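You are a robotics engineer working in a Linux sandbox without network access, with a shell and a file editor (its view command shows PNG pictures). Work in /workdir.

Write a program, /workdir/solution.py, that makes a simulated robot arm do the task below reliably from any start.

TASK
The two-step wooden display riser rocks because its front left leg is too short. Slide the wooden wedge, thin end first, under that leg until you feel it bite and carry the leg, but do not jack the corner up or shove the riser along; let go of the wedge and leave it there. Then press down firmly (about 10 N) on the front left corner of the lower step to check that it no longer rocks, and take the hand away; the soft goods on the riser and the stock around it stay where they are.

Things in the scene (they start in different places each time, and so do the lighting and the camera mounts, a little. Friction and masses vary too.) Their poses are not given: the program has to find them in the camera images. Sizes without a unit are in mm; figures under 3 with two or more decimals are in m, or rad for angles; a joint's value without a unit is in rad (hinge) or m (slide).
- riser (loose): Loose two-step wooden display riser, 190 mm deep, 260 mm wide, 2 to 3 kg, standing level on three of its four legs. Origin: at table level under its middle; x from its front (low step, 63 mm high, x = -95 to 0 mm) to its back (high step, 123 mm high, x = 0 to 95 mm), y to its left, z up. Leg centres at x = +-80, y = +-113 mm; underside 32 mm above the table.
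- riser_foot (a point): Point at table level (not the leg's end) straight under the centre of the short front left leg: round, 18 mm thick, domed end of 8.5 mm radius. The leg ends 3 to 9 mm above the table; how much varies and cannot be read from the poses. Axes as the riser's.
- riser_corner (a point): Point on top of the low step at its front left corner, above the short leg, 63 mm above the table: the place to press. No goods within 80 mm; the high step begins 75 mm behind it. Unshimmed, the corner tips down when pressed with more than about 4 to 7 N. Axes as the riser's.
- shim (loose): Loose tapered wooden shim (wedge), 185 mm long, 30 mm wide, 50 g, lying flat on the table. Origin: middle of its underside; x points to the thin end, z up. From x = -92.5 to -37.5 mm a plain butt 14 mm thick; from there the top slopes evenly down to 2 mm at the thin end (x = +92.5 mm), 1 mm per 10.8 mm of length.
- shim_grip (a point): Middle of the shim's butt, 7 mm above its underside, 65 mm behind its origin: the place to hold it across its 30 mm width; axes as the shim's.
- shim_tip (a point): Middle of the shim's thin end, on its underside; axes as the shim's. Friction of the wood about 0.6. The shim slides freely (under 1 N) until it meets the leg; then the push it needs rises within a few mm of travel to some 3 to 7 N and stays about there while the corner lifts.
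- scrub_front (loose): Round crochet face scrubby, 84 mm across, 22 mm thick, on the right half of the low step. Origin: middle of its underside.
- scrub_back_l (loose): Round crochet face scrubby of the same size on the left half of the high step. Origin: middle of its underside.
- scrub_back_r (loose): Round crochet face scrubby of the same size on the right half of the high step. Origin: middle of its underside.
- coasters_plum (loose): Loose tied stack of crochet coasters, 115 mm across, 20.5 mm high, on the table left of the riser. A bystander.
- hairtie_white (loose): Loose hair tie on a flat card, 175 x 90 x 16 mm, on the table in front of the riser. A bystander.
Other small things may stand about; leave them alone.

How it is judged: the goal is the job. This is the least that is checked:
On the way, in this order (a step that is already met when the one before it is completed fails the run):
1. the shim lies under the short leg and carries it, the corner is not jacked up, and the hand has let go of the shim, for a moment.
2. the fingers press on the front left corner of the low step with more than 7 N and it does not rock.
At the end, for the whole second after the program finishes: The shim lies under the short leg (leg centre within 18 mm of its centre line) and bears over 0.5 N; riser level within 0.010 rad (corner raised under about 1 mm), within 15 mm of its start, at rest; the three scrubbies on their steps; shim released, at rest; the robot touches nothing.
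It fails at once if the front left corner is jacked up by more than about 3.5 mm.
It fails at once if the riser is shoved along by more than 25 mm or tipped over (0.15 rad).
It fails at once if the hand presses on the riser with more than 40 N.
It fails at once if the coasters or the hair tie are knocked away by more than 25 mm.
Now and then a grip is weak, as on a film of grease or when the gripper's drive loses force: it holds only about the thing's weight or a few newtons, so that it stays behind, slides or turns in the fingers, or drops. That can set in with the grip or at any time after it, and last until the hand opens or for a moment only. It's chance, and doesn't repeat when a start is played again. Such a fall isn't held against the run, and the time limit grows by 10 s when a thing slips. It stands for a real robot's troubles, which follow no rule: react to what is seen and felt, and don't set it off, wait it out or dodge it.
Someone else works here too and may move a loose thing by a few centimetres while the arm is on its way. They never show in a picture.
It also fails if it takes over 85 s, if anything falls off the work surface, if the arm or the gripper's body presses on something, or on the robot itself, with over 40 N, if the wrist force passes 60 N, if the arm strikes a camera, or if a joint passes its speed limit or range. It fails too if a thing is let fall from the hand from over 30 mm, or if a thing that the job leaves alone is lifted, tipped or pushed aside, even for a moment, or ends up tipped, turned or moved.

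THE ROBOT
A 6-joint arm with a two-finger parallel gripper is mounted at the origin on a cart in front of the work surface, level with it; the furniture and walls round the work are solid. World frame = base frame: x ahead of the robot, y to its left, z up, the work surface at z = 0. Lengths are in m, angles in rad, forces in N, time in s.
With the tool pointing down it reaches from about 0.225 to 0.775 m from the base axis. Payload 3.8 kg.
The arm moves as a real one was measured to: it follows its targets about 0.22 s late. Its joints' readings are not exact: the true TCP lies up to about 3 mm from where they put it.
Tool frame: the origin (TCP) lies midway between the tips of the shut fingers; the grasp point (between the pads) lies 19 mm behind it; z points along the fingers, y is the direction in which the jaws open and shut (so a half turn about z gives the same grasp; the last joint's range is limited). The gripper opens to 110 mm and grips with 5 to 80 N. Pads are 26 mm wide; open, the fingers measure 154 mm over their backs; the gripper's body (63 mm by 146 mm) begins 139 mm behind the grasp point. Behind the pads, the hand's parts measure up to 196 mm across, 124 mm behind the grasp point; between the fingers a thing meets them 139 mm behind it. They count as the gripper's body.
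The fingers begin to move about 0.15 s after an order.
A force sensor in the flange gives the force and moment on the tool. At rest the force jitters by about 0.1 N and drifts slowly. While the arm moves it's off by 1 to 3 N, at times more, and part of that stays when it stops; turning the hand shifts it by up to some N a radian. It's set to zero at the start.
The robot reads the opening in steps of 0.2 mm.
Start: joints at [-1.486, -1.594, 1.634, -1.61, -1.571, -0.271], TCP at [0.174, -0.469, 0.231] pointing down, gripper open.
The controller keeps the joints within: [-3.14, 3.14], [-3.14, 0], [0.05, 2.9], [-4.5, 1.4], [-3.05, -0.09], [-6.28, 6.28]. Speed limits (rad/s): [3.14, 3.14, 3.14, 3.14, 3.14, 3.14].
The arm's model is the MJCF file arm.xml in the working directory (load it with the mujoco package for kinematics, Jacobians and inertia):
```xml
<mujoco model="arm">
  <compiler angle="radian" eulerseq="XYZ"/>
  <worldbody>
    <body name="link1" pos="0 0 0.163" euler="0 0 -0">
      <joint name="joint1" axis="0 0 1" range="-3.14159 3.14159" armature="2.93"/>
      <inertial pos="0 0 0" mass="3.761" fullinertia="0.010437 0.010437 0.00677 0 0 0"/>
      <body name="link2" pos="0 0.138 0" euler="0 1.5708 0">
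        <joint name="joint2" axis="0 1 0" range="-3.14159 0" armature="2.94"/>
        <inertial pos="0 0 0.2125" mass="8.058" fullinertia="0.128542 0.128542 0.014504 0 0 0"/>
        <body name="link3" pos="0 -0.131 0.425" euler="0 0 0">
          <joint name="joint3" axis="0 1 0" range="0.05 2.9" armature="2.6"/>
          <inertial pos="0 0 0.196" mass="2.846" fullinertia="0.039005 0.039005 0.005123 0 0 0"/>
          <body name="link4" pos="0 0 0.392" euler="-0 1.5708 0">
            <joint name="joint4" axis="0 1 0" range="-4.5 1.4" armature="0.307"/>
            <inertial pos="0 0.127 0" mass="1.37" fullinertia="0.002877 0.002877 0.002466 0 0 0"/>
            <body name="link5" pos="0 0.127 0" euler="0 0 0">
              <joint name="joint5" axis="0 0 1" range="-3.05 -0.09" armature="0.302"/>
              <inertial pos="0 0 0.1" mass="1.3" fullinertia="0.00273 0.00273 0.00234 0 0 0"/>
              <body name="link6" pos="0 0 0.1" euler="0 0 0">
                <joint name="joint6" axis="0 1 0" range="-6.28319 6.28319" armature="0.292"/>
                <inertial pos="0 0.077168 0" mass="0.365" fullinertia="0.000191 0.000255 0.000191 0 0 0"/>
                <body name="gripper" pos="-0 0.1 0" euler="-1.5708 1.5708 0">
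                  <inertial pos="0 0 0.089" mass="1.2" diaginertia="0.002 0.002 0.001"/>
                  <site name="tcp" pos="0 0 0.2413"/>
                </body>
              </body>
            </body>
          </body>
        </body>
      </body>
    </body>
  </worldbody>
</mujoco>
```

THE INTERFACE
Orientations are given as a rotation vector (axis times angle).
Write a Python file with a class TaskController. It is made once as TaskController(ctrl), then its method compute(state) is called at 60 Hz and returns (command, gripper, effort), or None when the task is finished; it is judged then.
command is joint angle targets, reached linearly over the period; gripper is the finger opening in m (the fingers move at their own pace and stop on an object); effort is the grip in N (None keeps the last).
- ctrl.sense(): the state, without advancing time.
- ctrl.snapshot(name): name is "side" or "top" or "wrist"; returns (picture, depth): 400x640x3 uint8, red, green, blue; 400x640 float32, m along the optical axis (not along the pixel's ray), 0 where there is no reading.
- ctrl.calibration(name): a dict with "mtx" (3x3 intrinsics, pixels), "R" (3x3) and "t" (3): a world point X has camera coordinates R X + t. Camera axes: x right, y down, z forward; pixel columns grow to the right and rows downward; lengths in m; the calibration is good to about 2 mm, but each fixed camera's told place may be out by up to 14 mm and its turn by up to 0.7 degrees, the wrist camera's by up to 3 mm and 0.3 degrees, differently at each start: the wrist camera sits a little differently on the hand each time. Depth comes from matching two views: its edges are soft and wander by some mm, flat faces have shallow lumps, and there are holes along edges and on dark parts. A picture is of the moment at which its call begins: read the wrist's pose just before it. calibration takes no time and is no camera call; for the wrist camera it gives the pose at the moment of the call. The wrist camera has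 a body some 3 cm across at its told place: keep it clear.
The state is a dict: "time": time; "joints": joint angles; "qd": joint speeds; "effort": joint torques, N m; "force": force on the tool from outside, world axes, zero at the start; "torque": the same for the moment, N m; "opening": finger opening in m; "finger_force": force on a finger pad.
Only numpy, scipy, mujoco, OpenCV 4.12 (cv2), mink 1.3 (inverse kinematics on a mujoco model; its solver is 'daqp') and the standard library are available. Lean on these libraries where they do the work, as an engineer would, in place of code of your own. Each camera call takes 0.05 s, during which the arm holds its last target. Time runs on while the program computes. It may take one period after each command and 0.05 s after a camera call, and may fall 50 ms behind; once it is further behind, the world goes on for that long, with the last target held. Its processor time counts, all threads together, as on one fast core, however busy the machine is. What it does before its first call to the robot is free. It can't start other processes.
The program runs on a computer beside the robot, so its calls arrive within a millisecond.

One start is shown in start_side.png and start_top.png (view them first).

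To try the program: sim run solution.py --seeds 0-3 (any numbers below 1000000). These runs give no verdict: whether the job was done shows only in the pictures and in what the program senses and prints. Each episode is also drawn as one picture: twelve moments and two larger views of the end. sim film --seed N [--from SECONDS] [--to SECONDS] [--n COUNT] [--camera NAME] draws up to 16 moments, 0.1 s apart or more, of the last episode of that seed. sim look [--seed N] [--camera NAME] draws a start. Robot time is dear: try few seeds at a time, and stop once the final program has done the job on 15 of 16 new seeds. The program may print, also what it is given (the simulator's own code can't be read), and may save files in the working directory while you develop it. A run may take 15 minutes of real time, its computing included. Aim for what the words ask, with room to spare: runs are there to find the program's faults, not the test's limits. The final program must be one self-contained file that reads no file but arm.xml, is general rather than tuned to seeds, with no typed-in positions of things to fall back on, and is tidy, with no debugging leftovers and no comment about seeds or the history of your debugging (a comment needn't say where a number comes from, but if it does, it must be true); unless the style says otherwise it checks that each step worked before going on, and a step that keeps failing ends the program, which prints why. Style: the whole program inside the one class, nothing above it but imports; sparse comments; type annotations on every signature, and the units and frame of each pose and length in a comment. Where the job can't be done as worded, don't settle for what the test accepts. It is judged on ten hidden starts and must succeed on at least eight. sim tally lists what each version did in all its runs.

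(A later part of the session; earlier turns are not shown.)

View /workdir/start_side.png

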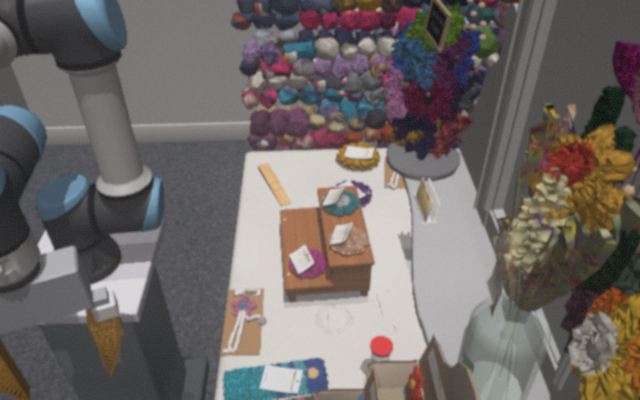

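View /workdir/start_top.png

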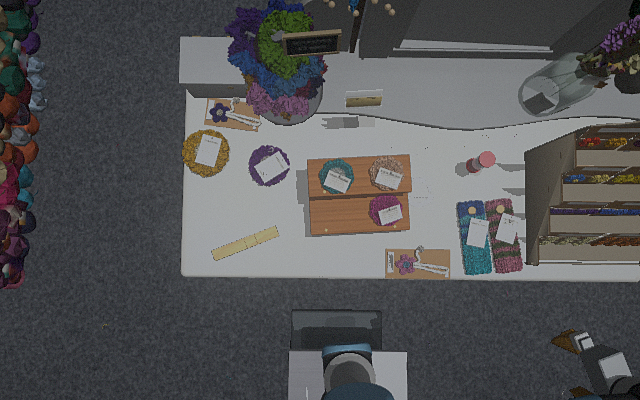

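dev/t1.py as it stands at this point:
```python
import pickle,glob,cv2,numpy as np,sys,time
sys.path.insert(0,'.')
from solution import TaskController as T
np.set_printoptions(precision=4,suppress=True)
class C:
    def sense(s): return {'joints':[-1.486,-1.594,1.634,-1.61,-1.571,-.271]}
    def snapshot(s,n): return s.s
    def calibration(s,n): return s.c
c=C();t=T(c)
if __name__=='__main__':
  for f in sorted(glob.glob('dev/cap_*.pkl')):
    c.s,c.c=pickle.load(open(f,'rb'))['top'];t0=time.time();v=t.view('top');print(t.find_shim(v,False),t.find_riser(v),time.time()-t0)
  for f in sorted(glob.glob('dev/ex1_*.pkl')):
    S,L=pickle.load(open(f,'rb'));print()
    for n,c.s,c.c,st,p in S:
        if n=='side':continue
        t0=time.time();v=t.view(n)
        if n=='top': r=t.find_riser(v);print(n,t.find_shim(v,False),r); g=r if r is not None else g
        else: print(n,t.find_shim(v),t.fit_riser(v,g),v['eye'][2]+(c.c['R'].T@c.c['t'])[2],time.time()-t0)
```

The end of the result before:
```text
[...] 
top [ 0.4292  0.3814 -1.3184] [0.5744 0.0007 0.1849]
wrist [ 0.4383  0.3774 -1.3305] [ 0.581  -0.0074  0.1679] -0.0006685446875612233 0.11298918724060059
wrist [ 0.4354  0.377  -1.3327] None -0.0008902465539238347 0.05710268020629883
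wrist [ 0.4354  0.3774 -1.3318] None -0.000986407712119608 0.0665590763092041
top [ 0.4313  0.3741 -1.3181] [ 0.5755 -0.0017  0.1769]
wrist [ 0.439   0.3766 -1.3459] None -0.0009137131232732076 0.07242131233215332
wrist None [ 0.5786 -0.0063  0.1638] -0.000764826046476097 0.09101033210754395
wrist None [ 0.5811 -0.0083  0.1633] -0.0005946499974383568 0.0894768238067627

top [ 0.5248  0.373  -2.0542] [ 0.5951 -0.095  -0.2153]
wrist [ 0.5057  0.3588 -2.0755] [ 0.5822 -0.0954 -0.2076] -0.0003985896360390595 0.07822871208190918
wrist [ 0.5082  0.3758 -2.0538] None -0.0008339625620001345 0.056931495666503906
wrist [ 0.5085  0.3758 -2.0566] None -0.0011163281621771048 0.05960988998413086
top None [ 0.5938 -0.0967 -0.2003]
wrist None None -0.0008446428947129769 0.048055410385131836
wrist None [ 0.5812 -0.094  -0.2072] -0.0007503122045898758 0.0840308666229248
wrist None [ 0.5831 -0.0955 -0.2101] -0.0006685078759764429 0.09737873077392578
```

```bash
cd /workdir; cat > dev/ex2_tail.py <<'E'

import pickle,time
Base=TaskController
class Spy:
    def __init__(s,c): s.c=c;s.shots=[]
    def sense(s): return s.c.sense()
    def calibration(s,n): s.cal=s.c.calibration(n);return s.cal
    def snapshot(s,n):
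        st=s.c.sense();r=s.c.snapshot(n);s.shots.append((n,r,s.cal,st,None));return r
class TaskController(Base):
    def __init__(s,c): super().__init__(Spy(c));s.log=[];s.tag='';np.set_printoptions(precision=4,suppress=True)
    def compute(s,st):
        s.state=st;s.log.append((s.tag,st,s.pose.copy(),s.hand()))
        r=super().compute(st)
        if r is None: pickle.dump((s.ctrl.shots,s.log),open(f'dev/ex2_{time.time_ns()}.pkl','wb'))
        return r
    def inhand(s,w):
        v=s.view('wrist');f=s.find_shim(v);h=s.hand()
        if f is None: print(w,None);return
        print(w,round(s.state['time'],1),s.to_local(h[[0,1,3]],f[:2]),round(f[2]-h[3],4),s.state['opening'],s.state['finger_force']);return f
    def press(s,r):
        s.opening=0;yield from s.move_z(.1)
        yield from s.move(s.to_world(r,s.CORNER),.1,r[2]-np.pi/2,settle=0)
        yield from s.move_z(.069,settle=.5);f0=yield from s.wait(.3);s.view('wrist');s.tag+='press'
        while s.state['force'][2]-f0[2]<9 and s.pose[2]>.045:
            s.command(s.pose-[0,0,.002*s.DT,0]);yield
        yield from s.wait(.8);s.view('wrist');s.tag=''
        yield from s.move_z(.1,.05)
    def run(s):
        v=s.view('top');r=s.find_riser(v);sh=s.find_shim(v,False)
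        yield from s.move_z(.26)
        yield from s.move(s.to_world(r,(-.08,.14)),.2,r[2]-np.pi/2,.35);r=s.fit_riser(s.view('wrist'),r)
        yield from s.move(s.to_world(sh,(.03,0)),.11,sh[2]);sh=s.inhand('hi')
        yield from s.move(s.to_world(sh,(s.GRIP_X,0)),.035,sh[2]);sh=s.inhand('lo')
        s.tag='grasp'
        yield from s.move(s.to_world(sh,(s.GRIP_X,0)),s.GRIP_Z,sh[2],.05);s.inhand('down')
        yield from s.set_fingers(0.0);s.inhand('closed')
        yield from s.move_z(.018,.05,.4);s.inhand('lifted');s.tag=''
        h=r[2]-np.pi/2;foot=np.append(s.to_world(r,s.FOOT),h)
        yield from s.move(s.to_world(foot,(-.1575-.03,0)),.018,h,.12);s.inhand('carried')
        s.tag='grasp'
        yield from s.move_z(s.GRIP_Z,.03,.4)
        yield from s.set_fingers(.05);s.inhand('open')
        yield from s.set_fingers(0);s.inhand('closed')
        f0=yield from s.wait(.3);a=s.axes(h)[0];s.tag='slide';n=0
        for i in range(int(.125/.008*60)):
            s.command(s.pose+np.r_[a*.008*s.DT,0,0]);yield
            if n or -(s.state['force']-f0)[:2]@a>3: n+=1
            if n>50:break
        yield from s.wait(.8);s.inhand('bite');s.tag='grasp'
        yield from s.set_fingers(.05);s.inhand('open');s.tag=''
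        yield from s.press(r)
        yield from s.move(s.to_world(r,(-.08,.14)),.2,r[2]-np.pi/2,.35);print(r,s.fit_riser(s.view('wrist'),r))
E
cat solution.py dev/ex2_tail.py > dev/ex2.py; sim run dev/ex2.py --seeds 2-4
python -c "import matplotlib; print('mpl')"
```

```text
seed 2: ran (45.07 s)
  peaks (forces smoothed over 0.04 s; joint_speed as a share of its limit): {'wrist_N': 21.96, 'joint_speed': 0.56}; upsets: ['shim was moved 19 mm at 4.1 s']
  printed:
    hi 5.1 [-0.027   0.0098] -0.0059 0.060098000000000006 0.0
    lo 6.2 [-0.0272  0.0008] -0.0025 0.060098000000000006 0.0
    down 7.6 [-0.0273  0.    ] -0.0013 0.060098000000000006 0.0
    closed 8.1 [-0.0272  0.0004] -0.0035 0.027462 40.000253319740295
    lifted None
    carried None
    open 12.9 [-0.0271  0.001 ] -0.0067 0.049949 0.0
    closed 13.4 [-0.0271  0.0006] -0.0035 0.027462 40.00003829598427
    bite 24.9 [-0.0277  0.0003] 0.003 0.027462 39.99973654747009
    open 25.5 [-0.0288  0.0011] -0.0082 0.049949 0.0
    [ 0.5671 -0.0916 -0.1817] None
seed 3: stopped at 23.80 s: the force at the wrist passed 60 N (23.8 s)
  peaks (forces smoothed over 0.04 s; joint_speed as a share of its limit): {'wrist_N': 60.05, 'joint_speed': 0.51}; upsets: ['shim was moved 25 mm at 3.7 s']
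  printed:
    hi 5.2 [-0.0378 -0.0268] -0.0143 0.060098000000000006 0.0
    lo 6.3 [-0.0266 -0.0007] -0.0004 0.060098000000000006 0.0
    down 7.7 [-0.028   0.0003] -0.0013 0.060098000000000006 0.0
    closed 8.1 [-0.0279 -0.    ] 0.0014 0.027462 39.999863505363464
    lifted None
    carried None
    open 13.4 [-0.027   0.0006] 0.0007 0.049949 0.0
    closed 13.8 [-0.027   0.0005] 0.002 0.027462 39.999891221523285
    bite 21.5 [-0.0271  0.0004] 0.0028 0.027462 39.999789744615555
    open 22.0 [-0.0286  0.0006] 0.0018 0.049949 0.0
seed 4: ran (46.12 s)
  peaks (forces smoothed over 0.04 s; joint_speed as a share of its limit): {'wrist_N': 31.5, 'joint_speed': 0.56}
  printed:
    hi 5.1 [-0.0278 -0.0008] -0.0022 0.060098000000000006 0.0
    lo 6.2 [-0.0274  0.0002] -0.0011 0.060098000000000006 0.0
    down 7.6 [-0.0264  0.    ] 0.0027 0.060098000000000006 0.0
    closed 8.1 [-0.0264  0.0005] 0.0012 0.027462 40.00024437904358
    lifted None
    carried None
    open 12.9 [-0.0261  0.0009] -0.003 0.049949 0.0
    closed 13.3 [-0.0261  0.0005] 0.0007 0.027462 39.99978683888912
    bite 26.0 [-0.0347 -0.0009] 0.0217 0.025472 39.999389201402664
    open 26.6 [-0.0363  0.0006] 0.0024 0.049949 0.0
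    [ 0.5979 -0.0674 -0.1832] [ 0.5867 -0.1288  0.1845]
seed 2 drawn, picture: /workdir/pics/film_11_2.png
seed 3 drawn, picture: /workdir/pics/film_11_3.png
seed 4 drawn, picture: /workdir/pics/film_11_4.png
3 run
Traceback (most recent call last):
  File "<string>", line 1, in <module>
    import matplotlib; print('mpl')
    ^^^^^^^^^^^^^^^^^
ModuleNotFoundError: No module named 'matplotlib'
```

View /workdir/pics/film_11_3.png

```bash
cd /workdir; cat > dev/plot.py <<'E'
import pickle,glob,cv2,numpy as np,sys
def panel(x,ys,title,W=620,H=300):
    im=np.full((H,W,3),255,'u1');lo=min(y.min() for y in ys);hi=max(y.max() for y in ys)+1e-6
    X=lambda a:(40+(a-x.min())/(np.ptp(x)+1e-9)*(W-50));Y=lambda a:(H-20-(a-lo)/(hi-lo)*(H-40))
    def ticks(a,b):
        s=10**np.floor(np.log10((b-a)/3+1e-9));s*=(1 if (b-a)/s<12 else 2 if (b-a)/s<22 else 5);return np.arange(np.ceil(a/s)*s,b,s)
    for t in ticks(lo,hi): cv2.line(im,(40,int(Y(t))),(W,int(Y(t))),(220,)*3);cv2.putText(im,f'{t:.4g}',(0,int(Y(t))),0,.35,0)
    for t in ticks(x.min(),x.max()): cv2.line(im,(int(X(t)),0),(int(X(t)),H-20),(220,)*3);cv2.putText(im,f'{t:.4g}',(int(X(t))-8,H-5),0,.35,0)
    for y,c in zip(ys,[(0,0,255),(0,160,0),(255,0,0),(0,0,0)]): cv2.polylines(im,[np.c_[X(x),Y(y)].astype('i4')],False,c)
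    cv2.putText(im,title,(50,14),0,.45,0);return im
def get(L,tag):
    l=[e for e in L if e[0]==tag]
    return np.array([e[1]['time'] for e in l]),np.array([e[1]['force'] for e in l]),np.array([e[2] for e in l]),np.array([e[3] for e in l])
def loc(F,h): return [-(F[:,0]*np.cos(h)+F[:,1]*np.sin(h)),-F[:,0]*np.sin(h)+F[:,1]*np.cos(h),F[:,2]]
if __name__=='__main__':
  rows=[]
  for f in sorted(glob.glob(sys.argv[1]))[-int(sys.argv[2]):]:
    S,L=pickle.load(open(f,'rb'));r=[]
    t=np.array([e[1]['time'] for e in L]);F=np.array([e[1]['force'] for e in L])
    r.append(panel(t,list(F.T),f))
    t,F,P,A=get(L,'slide');h=P[0,3];r.append(panel((A[:,:2]-A[0,:2])@[np.cos(h),np.sin(h)]*1e3,loc(F,h)+[(A[:,2]-A[0,2])*1e4],'slide push,side,up, dz*10'))
    t,F,P,A=get(L,'press');r.append(panel(-A[:,2]*1e3,list(F.T),'press'))
    rows.append(np.hstack(r))
  cv2.imwrite('dev/a.png',np.vstack(rows))
E
python dev/plot.py 'dev/ex2_*.pkl' 3
```

View /workdir/dev/a.png

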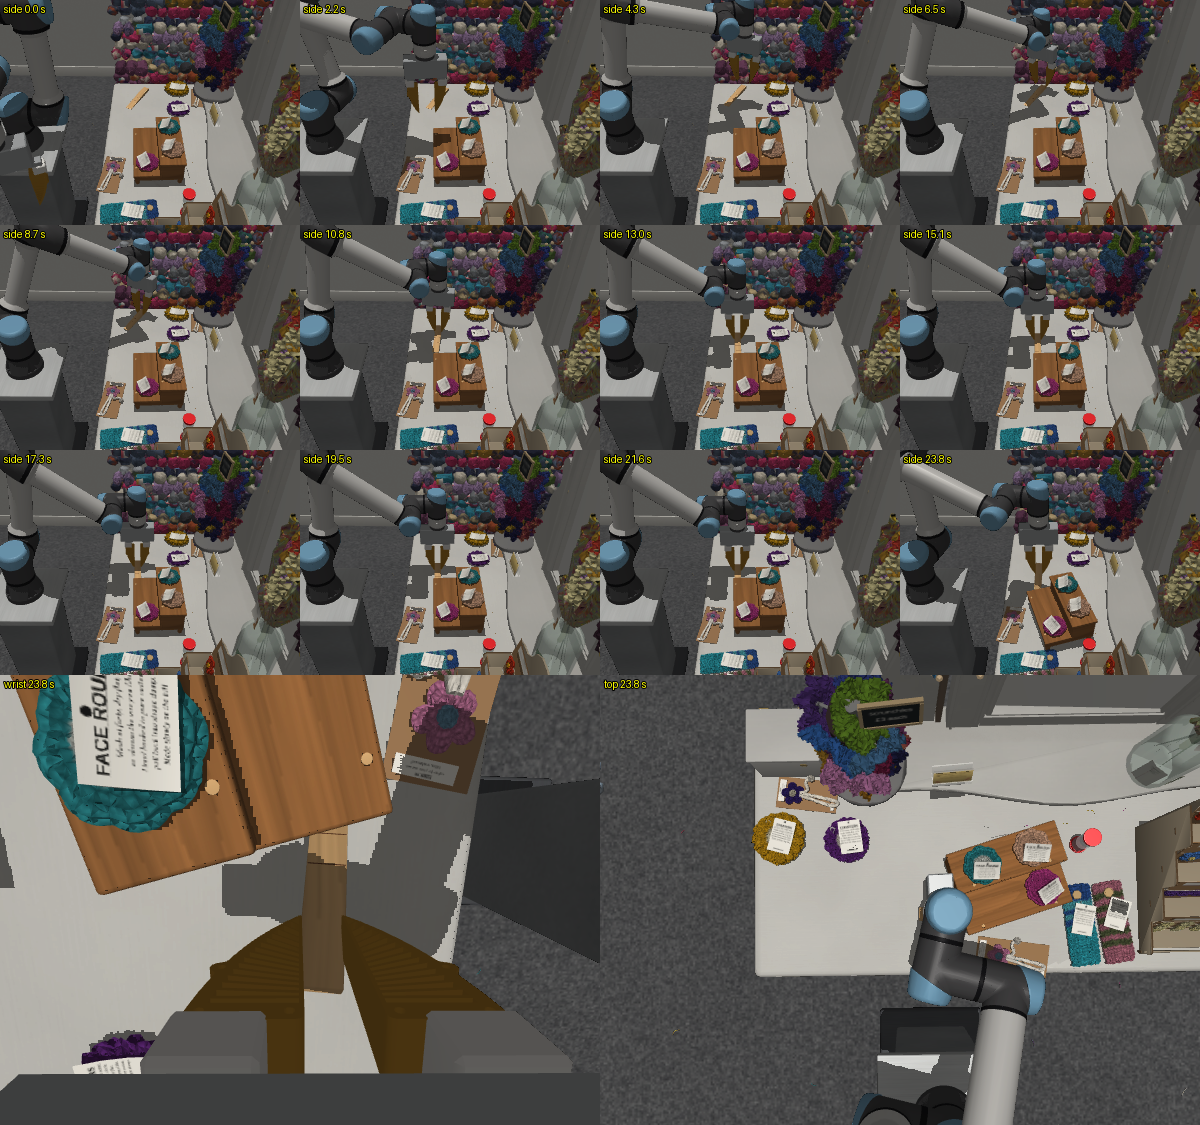

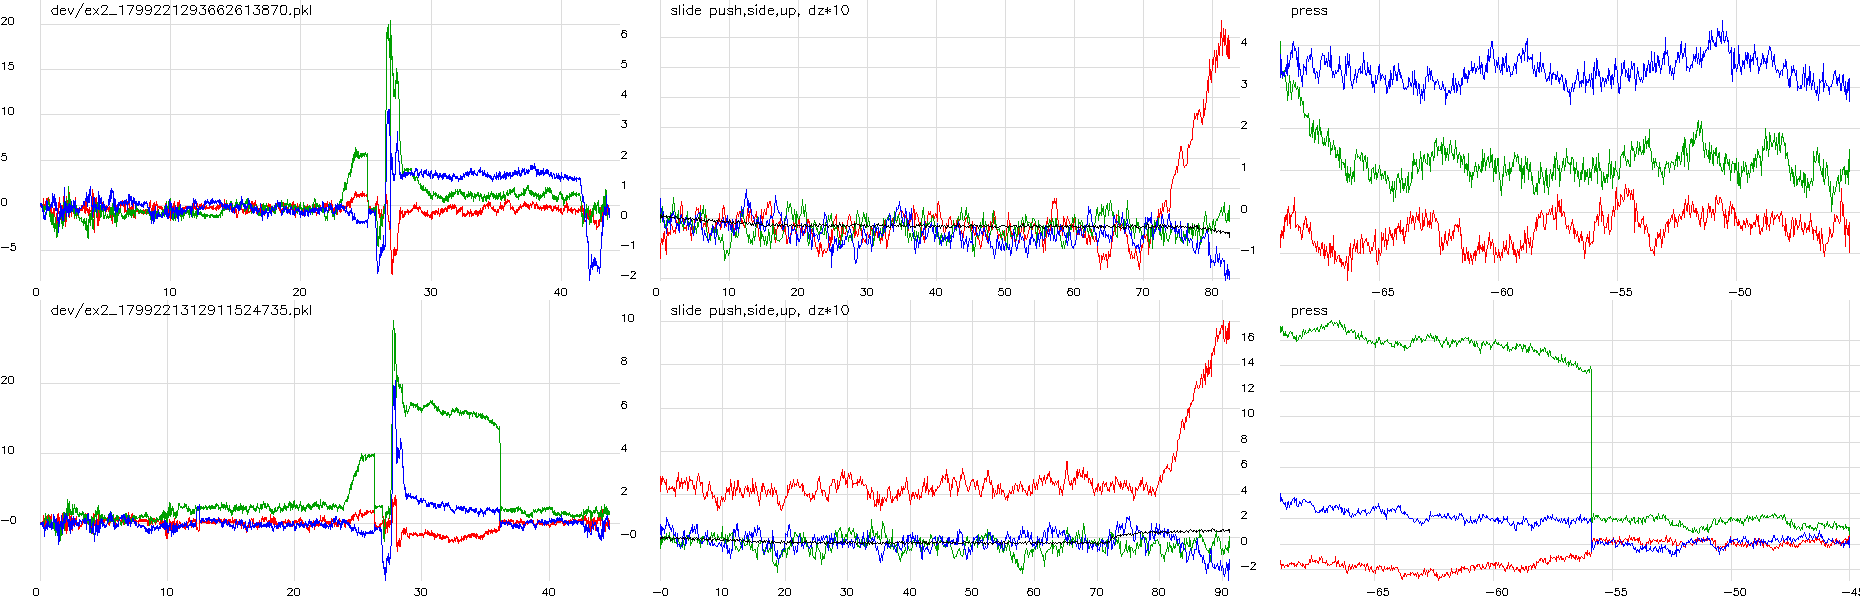

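```bash
cd /workdir; cat > dev/v4.py <<'E'
import pickle,glob,cv2,numpy as np
rows=[]
for f in sorted(glob.glob('dev/ex2_*.pkl')):
    S,L=pickle.load(open(f,'rb'))
    rows.append(np.hstack([cv2.resize(S[i][1][0][:340,240:440,::-1],None,fx=1.9,fy=1.9,interpolation=cv2.INTER_CUBIC) for i in (6,8,9,10,11)]))
    import sys;sys.path.insert(0,'dev');from t1 import c,t
    for i in (5,6,8,9,10,11):
        c.s,c.c=S[i][1:3];v=t.view('wrist');P=v['points']
        print(i,round(v['eye'][2]+(c.c['R'].T@c.c['t'])[2],4),[round(float(np.nanmean(P[r-4:r+4,330:344,2]))*1e3,1) for r in (235,200,160,120,80,40,10)],S[i][3]['force'].round(1))
cv2.imwrite('dev/a.png',np.vstack(rows))
E
python dev/v4.py; sim film --seed 4 --from 22 --to 27 --n 8 --camera wrist
```

View /workdir/dev/a.png

```text
5 0.0001 [13.9, 14.1, 11.6, 9.4, 7.0, 4.7, 3.1] [-0.9 -0.6  0.3]
6 0.0001 [27.8, 27.8, 25.5, 23.1, 20.6, 18.3, 16.7] [-0.3 -1.  -1. ]
8 0.0002 [13.9, 13.9, 11.8, 9.3, 7.1, 4.8, 3.2] [-0.3 -1.2  0.4]
9 0.0002 [14.0, 14.2, 11.7, 9.3, 7.0, 4.9, 3.1] [-0.4 -1.2  0.4]
10 0.0004 [14.2, 14.2, 11.7, 9.3, 63.2, 63.2, 63.0] [ 1.1  5.6 -1.8]
11 0.0004 [14.0, 13.9, 11.7, 9.2, 63.1, 63.1, 63.0] [-0.5 -0.4 -0.8]
5 0.0009 [14.1, 13.8, 11.7, 9.2, 6.9, 4.6, 3.1] [ 0.4  0.9 -0.4]
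6 0.0009 [27.9, 27.7, 25.5, 22.9, 20.5, 18.2, 16.6] [ 0.4  0.9 -0.6]
8 0.0007 [13.9, 13.8, 11.8, 9.2, 7.0, 4.7, 3.0] [0.4 2.3 0.5]
9 0.0007 [14.0, 13.9, 11.5, 9.2, 6.9, 4.7, 3.0] [-0.   2.4  0.4]
10 0.0009 [14.1, 13.5, 10.9, 55.1, 62.7, 62.8, 62.8] [ 1.6  9.8 -1.5]
11 0.001 [13.9, 13.2, 10.8, 62.3, 62.7, 62.9, 62.8] [-0.4  2.5 -0.5]
picture: /workdir/pics/part_0_4.png
```

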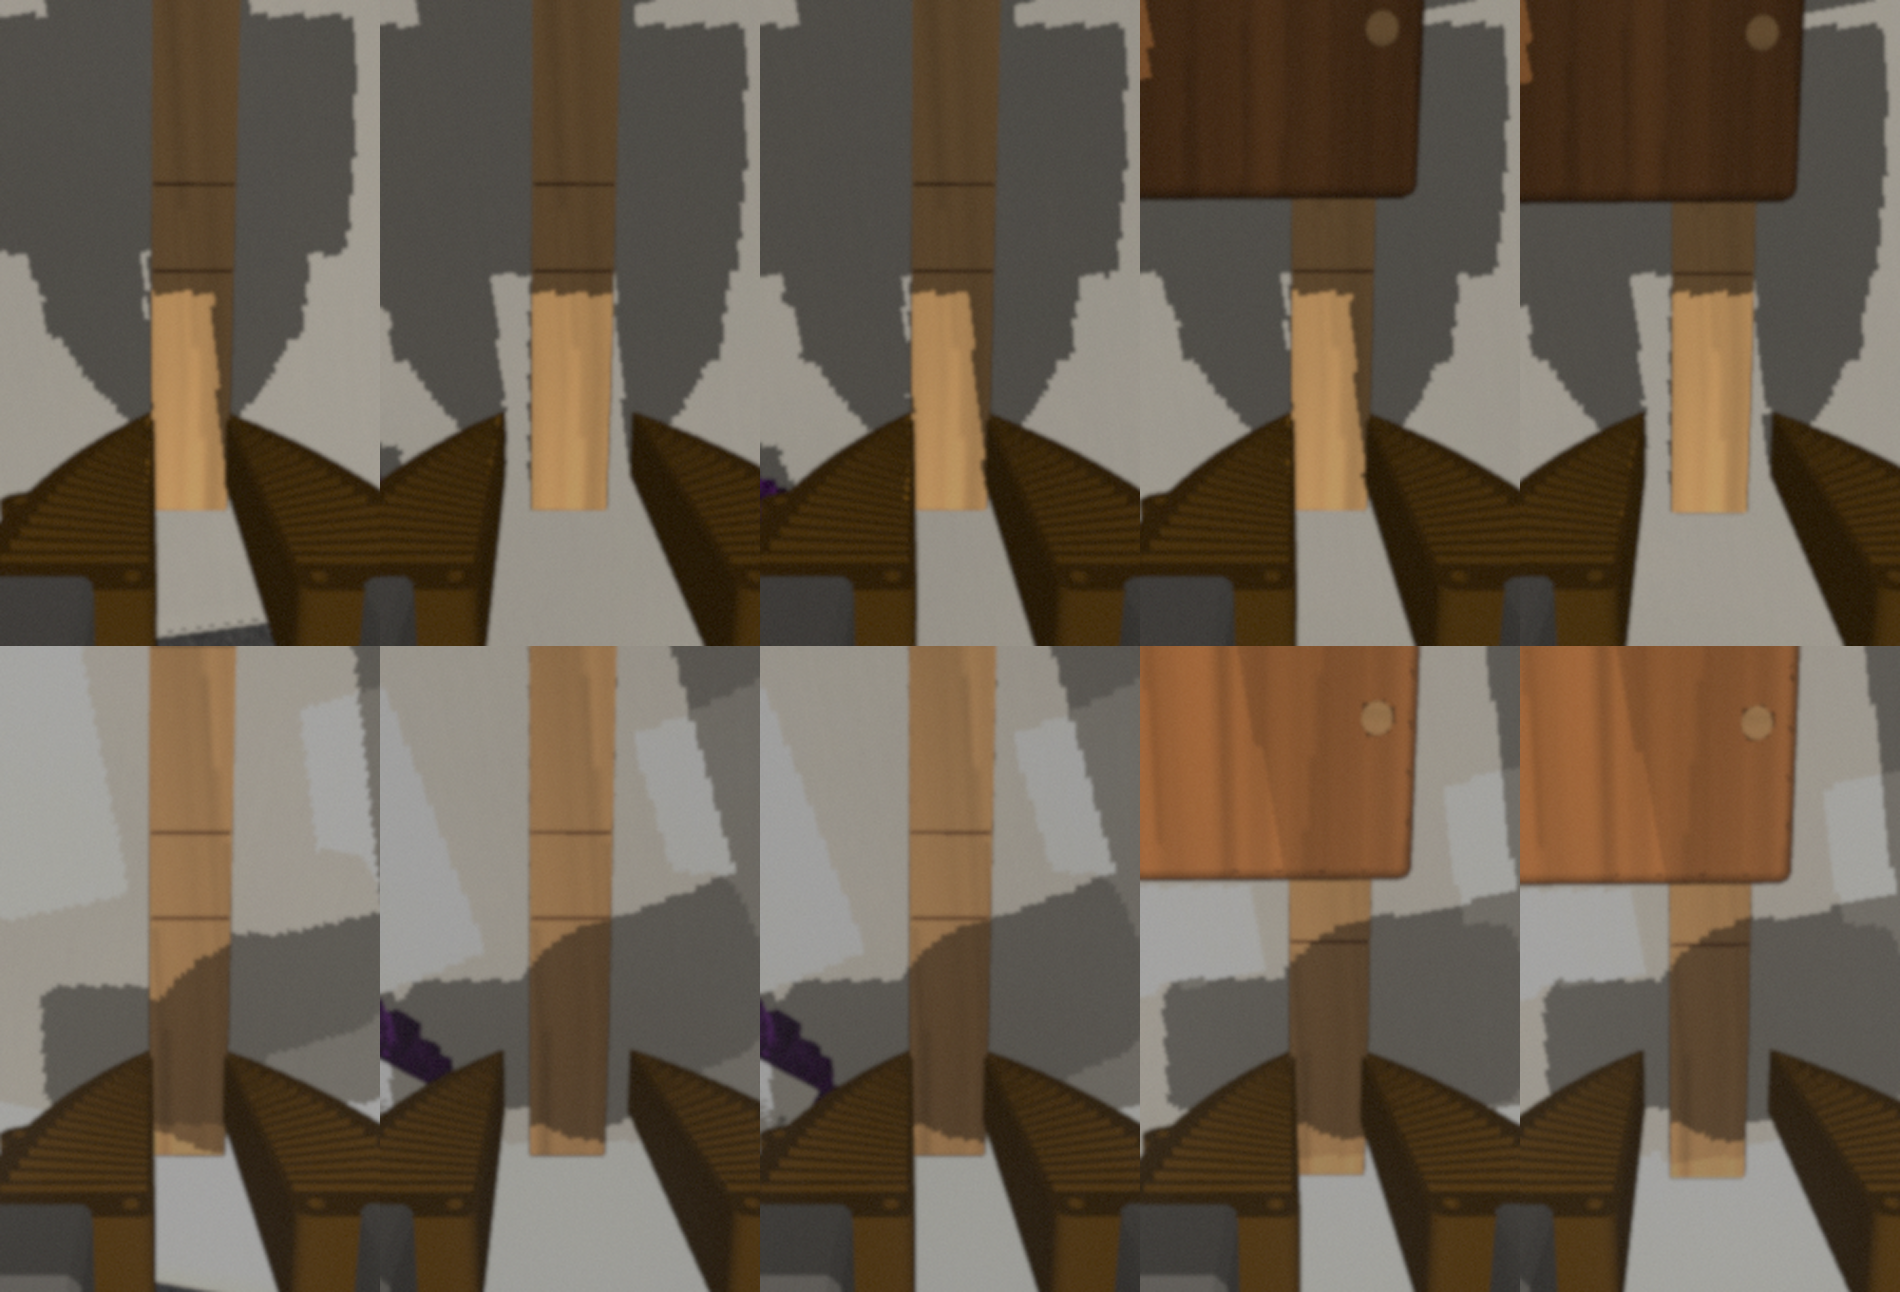

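```bash
cd /workdir; cat > dev/v5.py <<'E'
import pickle,glob,cv2,numpy as np,sys
sys.path.insert(0,'dev');from plot import *
np.set_printoptions(precision=2,suppress=True,linewidth=150)
for f in sorted(glob.glob('dev/ex2_*.pkl')):
    S,L=pickle.load(open(f,'rb'));l=[e for e in L if e[0]=='slide'];t,F,P,A=get(L,'slide');h=P[0,3];a=[np.cos(h),np.sin(h)];Fl=np.array(loc(F,h)).T
    Tq=np.array(loc(np.array([e[1]['torque'] for e in l]),h)).T
    for i in list(range(0,len(l)-200,120))+list(range(len(l)-200,len(l),8)): print(f"{t[i]:.2f} cmd {(P[i,:2]-P[0,:2])@a*1e3:.1f} act {(A[i,:2]-P[0,:2])@a*1e3:.1f} z {A[i,2]*1e3:.2f}",Fl[i:i+4].mean(0),Tq[i:i+4].mean(0),round(l[i][1]['opening']*1e3,1),round(l[i][1]['finger_force'],1))
    print()
E
python dev/v5.py
```

```text
13.73 cmd 0.0 act -0.1 z 3.99 [-1.06  0.04  0.41] [-0.01  0.01 -0.02] 27.5 40.0
15.73 cmd 16.0 act 14.3 z 3.97 [-0.21 -0.57 -0.16] [-0.    0.02 -0.  ] 27.5 40.0
17.73 cmd 32.0 act 30.3 z 3.97 [-0.39 -0.51 -0.72] [-0.    0.02 -0.01] 27.5 40.0
19.73 cmd 48.0 act 46.3 z 3.97 [-0.59 -0.11 -0.44] [ 0.    0.02 -0.01] 27.5 40.0
21.62 cmd 63.1 act 61.4 z 3.97 [-0.66 -0.34 -0.11] [-0.    0.02 -0.01] 27.5 40.0
21.75 cmd 64.1 act 62.5 z 3.97 [-0.66 -0.31 -0.36] [-0.    0.01 -0.01] 27.5 40.0
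21.88 cmd 65.2 act 63.5 z 3.96 [-1.39  0.23 -0.41] [ 0.    0.03 -0.02] 27.5 40.0
22.02 cmd 66.3 act 64.6 z 3.97 [-1.32  0.39 -0.64] [ 0.01  0.02 -0.02] 27.5 40.0
22.15 cmd 67.3 act 65.7 z 3.97 [-0.14 -0.53 -0.06] [-0.01  0.02 -0.  ] 27.5 40.0
22.28 cmd 68.4 act 66.7 z 3.96 [-0.29 -0.17 -0.23] [-0.    0.02 -0.01] 27.5 40.0
22.42 cmd 69.5 act 67.8 z 3.97 [-1.2  -0.28 -0.6 ] [ 0.    0.03 -0.02] 27.5 40.0
22.55 cmd 70.5 act 68.9 z 3.97 [-1.44 -0.21 -0.98] [ 0.    0.02 -0.02] 27.5 40.0
22.68 cmd 71.6 act 69.9 z 3.96 [-0.6  -0.36 -0.16] [-0.    0.02 -0.02] 27.5 40.0
22.82 cmd 72.7 act 71.0 z 3.96 [-0.31 -0.44 -0.36] [-0.    0.04 -0.01] 27.5 40.0
22.95 cmd 73.7 act 72.0 z 3.96 [ 0.16 -0.41 -0.29] [-0.01  0.17 -0.01] 27.5 40.0
23.08 cmd 74.8 act 73.0 z 3.97 [ 0.41 -0.61 -0.2 ] [-0.01  0.36 -0.01] 27.5 40.0
23.22 cmd 75.9 act 74.0 z 3.97 [ 1.38 -0.33 -0.39] [-0.02  0.56 -0.01] 27.5 40.0
23.35 cmd 76.9 act 75.0 z 3.97 [ 2.27 -0.65 -0.51] [-0.02  0.77 -0.  ] 27.5 40.0
23.48 cmd 78.0 act 76.0 z 3.96 [ 2.04 -0.59 -0.51] [-0.02  0.99 -0.02] 27.5 40.0
23.62 cmd 79.1 act 77.0 z 3.96 [ 3.2  -0.38 -1.06] [-0.02  1.22 -0.01] 27.5 40.0
23.75 cmd 80.1 act 77.9 z 3.96 [ 3.37 -0.58 -0.75] [-0.03  1.39 -0.01] 27.5 40.0
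23.88 cmd 81.2 act 78.9 z 3.95 [ 4.2  -0.32 -0.66] [-0.04  1.61 -0.01] 27.5 40.0
24.02 cmd 82.3 act 79.9 z 3.95 [ 5.17 -0.18 -1.45] [-0.03  1.8  -0.  ] 27.5 40.0
24.15 cmd 83.2 act 80.9 z 3.95 [ 5.95  0.22 -1.49] [-0.02  2.05 -0.01] 27.5 40.0
24.28 cmd 83.2 act 81.8 z 3.95 [ 5.64 -0.03 -1.82] [-0.03  2.11 -0.01] 27.5 40.0
24.42 cmd 83.2 act 82.1 z 3.94 [ 5.57  0.1  -1.82] [-0.03  2.11 -0.01] 27.5 40.0
24.55 cmd 83.2 act 82.3 z 3.94 [ 5.65  0.17 -1.83] [-0.03  2.09 -0.01] 27.5 40.0
24.68 cmd 83.2 act 82.3 z 3.93 [ 5.75  0.18 -1.92] [-0.04  2.13 -0.01] 27.5 40.0
24.82 cmd 83.2 act 82.3 z 3.94 [ 5.61  0.08 -1.89] [-0.03  2.15 -0.01] 27.5 40.0

13.70 cmd 0.0 act -0.1 z 3.99 [ 2.3  -0.25  0.43] [0.01 0.05 0.01] 29.3 4.1
15.70 cmd 16.0 act 14.3 z 3.98 [ 2.31 -0.42  0.07] [0.01 0.1  0.02] 29.3 4.1
17.70 cmd 32.0 act 30.3 z 3.98 [ 2.67  0.24 -0.25] [0.   0.1  0.02] 29.3 4.1
19.70 cmd 48.0 act 46.3 z 3.97 [ 2.32 -0.5  -0.21] [0.01 0.09 0.01] 29.3 4.1
21.70 cmd 64.0 act 62.3 z 3.97 [ 2.58 -0.44  0.32] [0.   0.09 0.02] 29.3 4.1
22.70 cmd 72.0 act 70.3 z 3.97 [ 2.25 -0.27 -0.23] [0.01 0.09 0.01] 29.3 4.1
22.83 cmd 73.1 act 71.4 z 3.97 [ 2.19 -0.1  -0.28] [0.   0.14 0.02] 29.3 4.1
22.97 cmd 74.1 act 72.4 z 3.99 [ 2.5  -0.1  -0.07] [0.03 0.17 0.01] 29.3 4.1
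23.10 cmd 75.2 act 73.5 z 4.01 [ 2.42 -0.58  0.51] [0.03 0.17 0.01] 29.3 4.1
23.23 cmd 76.3 act 74.6 z 4.00 [ 2.37 -0.5   0.93] [0.   0.15 0.  ] 29.3 4.1
23.37 cmd 77.3 act 75.6 z 4.00 [ 1.98 -0.65 -0.09] [-0.01  0.16  0.  ] 29.3 4.1
23.50 cmd 78.4 act 76.7 z 4.01 [ 2.57 -0.11  0.08] [-0.04  0.17  0.01] 29.3 4.1
23.63 cmd 79.5 act 77.8 z 4.02 [ 2.25 -0.5  -0.38] [-0.02  0.17  0.01] 29.3 4.1
23.77 cmd 80.5 act 78.8 z 4.02 [ 2.06 -0.22  0.13] [-0.04  0.16  0.01] 29.3 4.1
23.90 cmd 81.6 act 79.9 z 4.02 [ 2.71 -0.65  0.25] [0.01 0.25 0.01] 25.9 40.3
24.03 cmd 82.7 act 80.9 z 4.02 [ 3.26 -0.48  0.3 ] [0.01 0.42 0.01] 25.7 40.0
24.17 cmd 83.7 act 81.9 z 4.02 [ 3.74 -0.49  0.03] [-0.    0.61  0.01] 25.7 40.0
24.30 cmd 84.8 act 82.9 z 4.02 [ 4.74 -0.53 -0.34] [0.   0.85 0.01] 25.7 40.0
24.43 cmd 85.9 act 83.8 z 4.02 [ 5.34 -0.19 -0.74] [-0.    1.08  0.02] 25.7 40.0
24.57 cmd 86.9 act 84.8 z 4.03 [ 6.26 -0.33 -0.71] [-0.02  1.33  0.01] 25.7 40.0
24.70 cmd 88.0 act 85.8 z 4.03 [ 7.   -0.   -0.44] [-0.02  1.57  0.02] 25.5 40.0
24.83 cmd 89.1 act 86.7 z 4.03 [ 7.3  -0.22 -1.09] [-0.02  1.8   0.01] 25.5 40.0
24.97 cmd 90.1 act 87.7 z 4.02 [ 7.71 -0.72 -0.86] [-0.01  2.02  0.01] 25.5 40.0
25.10 cmd 91.2 act 88.7 z 4.03 [ 9.13  0.03 -1.29] [-0.03  2.31  0.02] 25.5 40.0
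25.23 cmd 92.1 act 89.6 z 4.03 [ 9.77 -0.53 -1.33] [-0.    2.54  0.01] 25.5 40.0
25.37 cmd 92.1 act 90.5 z 4.03 [ 9.31 -0.53 -1.3 ] [-0.01  2.57  0.  ] 25.5 40.0
25.50 cmd 92.1 act 90.8 z 4.03 [ 9.7  -0.28 -1.64] [-0.03  2.74  0.01] 25.5 40.0
25.63 cmd 92.1 act 91.0 z 4.03 [ 9.52 -0.03 -1.28] [-0.03  2.55  0.02] 25.5 40.0
25.77 cmd 92.1 act 91.1 z 4.03 [ 9.81 -0.14 -1.35] [-0.03  2.58  0.01] 25.5 40.0
25.90 cmd 92.1 act 91.1 z 4.03 [ 9.8  -0.14 -1.2 ] [-0.03  2.6   0.01] 25.5 40.0
```

```bash
cd /workdir; python - <<'E'
s=open('dev/ex2_tail.py').read()
s=s.replace("s.opening=0;yield from s.move_z(.1)","yield from s.move_z(.1);s.opening=0")
a=s.index("        f0=yield from s.wait(.3);a=");b=s.index("        yield from s.set_fingers(.05);s.inhand('open');s.tag=''")
s=s[:a]+'''        yield from s.wait(.3);a=s.axes(h)[0];s.tag='slide';n=0;l=np.r_[s.axes(h)[1],0];t0=s.state['torque']@l;f0=s.state['force']
        for i in range(int(.125/.01*60)):
            s.command(s.pose+np.r_[a*.01*s.DT,0,0]);yield
            if abs(s.state['torque']@l-t0)>.3:break
        for k in range(N):
            if k: yield from s.move(s.pose[:2]+a*.0025,s.pose[2],h,settle=.05)
            yield from s.wait(.3);f=yield from s.wait(.2);v=s.view('wrist');rr=s.fit_riser(v,r)
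            print(k,s.to_local(foot,s.hand()[:2])[0]+.1575,f'T {s.state["torque"]@l-t0:.2f} F {-(f-f0)[:2]@a:.1f} Fz {(f-f0)[2]:.1f}',s.hgt(v,r),None if rr is None else s.to_local(foot,s.to_world(rr,s.FOOT)),s.state['finger_force'])
        s.inhand('bite');s.tag='grasp'
'''+s[b:]
s=s.replace("    def press(s,r):","""    def hgt(s,v,r):
        P=v['points'];L=s.to_local(r,P[...,:2]);m=(abs(L[...,0]+.06)<.025)&(abs(L[...,1]-.10)<.02)&(abs(P[...,2]-.06)<.012)
        return round(float(P[m][:,2].mean())*1e3,2) if m.sum()>50 else None
    def press(s,r):""")
s=s.replace("s.view('wrist');s.tag+='press'","print('before press',s.hgt(s.view('wrist'),r));s.tag=s.ptag").replace("s.view('wrist');s.tag=''\n        yield from s.move_z(.1,.05)","print('pressed',s.hgt(s.view('wrist'),r),s.state['force']-f0);s.tag=''\n        yield from s.move_z(.1,.05)")
s=s.replace("r=s.fit_riser(s.view('wrist'),r)\n","v=s.view('wrist');r=s.fit_riser(v,r);print('h0',s.hgt(v,r),s.hgt(s.view('wrist'),r))\n        s.ptag='press0'\n        if N<5: yield from s.press(r)\n        s.ptag='press';s.opening=.06\n")
s=s.replace("print(r,s.fit_riser(s.view('wrist'),r))","v=s.view('wrist');print(r,s.fit_riser(v,r),s.hgt(v,r))").replace('.002*s.DT','.003*s.DT').replace('ex2_','ex3_')
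open('dev/ex3_tail.py','w').write(s)
E
(cat solution.py dev/ex3_tail.py; echo N=9) > dev/ex3.py; sim run dev/ex3.py --seeds 5-6
(cat solution.py dev/ex3_tail.py; echo N=2) > dev/ex3.py; sim run dev/ex3.py --seeds 7
sed -i "s/t,F,P,A=get(L,'press');r.append/t,F,P,A=get(L,'press0' if len(sys.argv)>3 and len(get(L,'press0')[0]) else 'press');r[0]=panel(-A[:,2]*1e3,list(F.T),'press0') if len(sys.argv)>3 else r[0];t,F,P,A=get(L,'press');r.append/" dev/plot.py; python dev/plot.py 'dev/ex3_*.pkl' 3 x
```

View /workdir/dev/a.png

```text
seed 5: ran (36.28 s, 0.08 s of it while the program computed)
  peaks (forces smoothed over 0.04 s; joint_speed as a share of its limit): {'wrist_N': 13.93, 'joint_speed': 0.55}
  printed:
    h0 62.34 62.34
    hi 5.2 [-0.0293 -0.0078] -0.0052 0.060098000000000006 0.0
    lo 6.3 [-0.0264  0.0005] -0.003 0.060098000000000006 0.0
    down 7.7 [-0.0274  0.0001] 0.0002 0.060098000000000006 0.0
    closed 8.2 [-0.0274 -0.0001] 0.0014 0.027462 39.999357014894485
    lifted None
    carried None
    open 12.9 [-0.0267  0.0003] -0.0029 0.049949 0.0
    closed 13.3 [-0.0267 -0.0004] 0.0032 0.027462 39.99988093972206
    0 0.00936805718133546 T 0.71 F 2.6 Fz -1.5 None None 39.99966278672218
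    1 0.011592493986755381 T 1.39 F 4.6 Fz -0.6 None None 39.99980494379997
    2 0.013808740217077176 T 2.02 F 6.5 Fz -0.2 None None 39.99987691640854
    3 0.01604538546651532 T 2.63 F 8.1 Fz -0.4 None None 39.99984562397003
    4 0.0183368838467243 T 3.18 F 10.0 Fz -1.0 62.89 None 39.99974772334099
    5 0.02074973428101215 T 3.41 F 10.9 Fz -0.9 63.1 None 40.00008389353752
    6 0.0233764285808781 T 3.06 F 9.2 Fz -1.1 63.23 None 40.000209510326385
    7 0.025757118003175483 T 3.37 F 10.5 Fz -1.6 63.4 [-0.0016 -0.0047] 40.00026807188988
    8 0.028361771425350873 T 3.13 F 9.8 Fz -1.1 63.57 [-0.0002 -0.0051] 40.00028595328331
    bite 25.9 [-0.027  -0.0005] 0.0046 0.027462 40.00028595328331
    open 26.5 [-0.0285  0.0001] -0.0032 0.049949 0.0
    before press 63.63
    pressed 63.52 [-4.913   0.0299 13.4815]
    [ 0.5906 -0.0296 -0.103 ] [ 0.5894 -0.0308 -0.0866] 63.49
seed 6: ran (42.73 s, 0.06 s of it while the program computed)
  peaks (forces smoothed over 0.04 s; joint_speed as a share of its limit): {'wrist_N': 14.5, 'joint_speed': 0.53}
  printed:
    h0 62.36 62.38
    hi 5.3 [-0.0279  0.0036] -0.0275 0.060098000000000006 0.0
    lo 6.4 [-0.026   0.0003] 0.0016 0.060098000000000006 0.0
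    down 7.8 [-0.0272  0.0002] -0.0027 0.060098000000000006 0.0
    closed 8.3 [-0.0273 -0.0011] 0.0079 0.027462 40.00046029686928
    lifted None
    carried None
    open 13.5 [-0.0275 -0.0004] 0.0014 0.049949 0.0
    closed 13.9 [-0.0276 -0.0009] 0.0053 0.027462 39.99992564320564
    0 0.07003068402588009 T 0.68 F 2.0 Fz -0.8 62.49 [-0.001  -0.0015] 39.99981835484505
    1 0.07234455373044137 T 1.20 F 4.7 Fz -1.0 62.59 [-0.0012 -0.0014] 39.99975621700287
    2 0.07461287842808517 T 1.75 F 5.7 Fz -1.3 62.72 [-0.0009 -0.0014] 39.999721348285675
    3 0.07683220441798279 T 2.42 F 7.7 Fz -1.2 62.82 [-0.0007 -0.0013] 39.999679774045944
    4 0.07919845849132111 T 2.76 F 9.0 Fz -2.2 62.98 [-0.0008 -0.0013] 39.99973967671394
    5 0.08161233271242047 T 2.94 F 9.1 Fz -1.5 63.11 [-0.0003 -0.0017] 39.99972939491272
    6 0.08388777165985596 T 3.48 F 10.8 Fz -1.1 63.23 [ 0.0002 -0.0023] 39.99987602233887
    7 0.08639780370204128 T 3.47 F 11.1 Fz -0.8 63.43 [ 0.0006 -0.0027] 39.99981299042702
    8 0.08890453517654111 T 3.46 F 10.9 Fz -0.6 63.57 [ 0.0009 -0.0032] 39.99995291233063
    bite 32.5 [-0.0281 -0.0014] 0.0239 0.027462 39.99995291233063
    open 33.1 [-0.0293 -0.0006] 0.003 0.049949 0.0
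    before press 63.71
    pressed 63.6 [-5.3125  0.6881 13.9424]
    [ 0.5788 -0.0877 -0.0656] [ 0.5779 -0.0884 -0.055 ] 63.63
seed 5 drawn, picture: /workdir/pics/film_13_5.png
seed 6 drawn, picture: /workdir/pics/film_13_6.png
2 run
seed 7: ran (39.02 s)
  peaks (forces smoothed over 0.04 s; joint_speed as a share of its limit): {'wrist_N': 14.24, 'joint_speed': 0.56}
  printed:
    h0 62.4 62.36
    before press 62.6
    pressed 60.66 [-6.9199  3.1627 10.0766]
    hi 13.1 [-0.0355  0.0095] -0.014 0.060098000000000006 0.0
    lo 14.2 [-0.0272  0.0004] -0.0024 0.060098000000000006 0.0
    down 15.7 [-0.0274  0.0002] -0.0008 0.060098000000000006 0.0
    closed 16.1 [-0.0274  0.0014] -0.0058 0.027462 39.99235309660435
    lifted None
    carried None
    open 20.5 [-0.027   0.0019] -0.0095 0.049949 0.0
    closed 20.9 [-0.0269  0.0015] -0.0036 0.027462 39.996260181069374
    0 0.02483701682422107 T 0.74 F 2.4 Fz -0.9 62.55 [-0.0031 -0.0019] 39.99616675078869
    1 0.027059071296120146 T 1.43 F 4.0 Fz -0.7 62.63 [-0.0028 -0.0018] 39.99621503055096
    bite 28.3 [-0.0271  0.0013] -0.0011 0.027462 39.99621503055096
    open 28.9 [-0.0278  0.0017] -0.0051 0.049949 0.0
    before press 62.76
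    pressed 62.68 [-5.1928 -0.035  12.9698]
    [ 0.5849 -0.0165 -0.1224] [ 0.5849 -0.0169 -0.1227] 62.56
seed 7 drawn, picture: /workdir/pics/film_14_7.png
1 run
```

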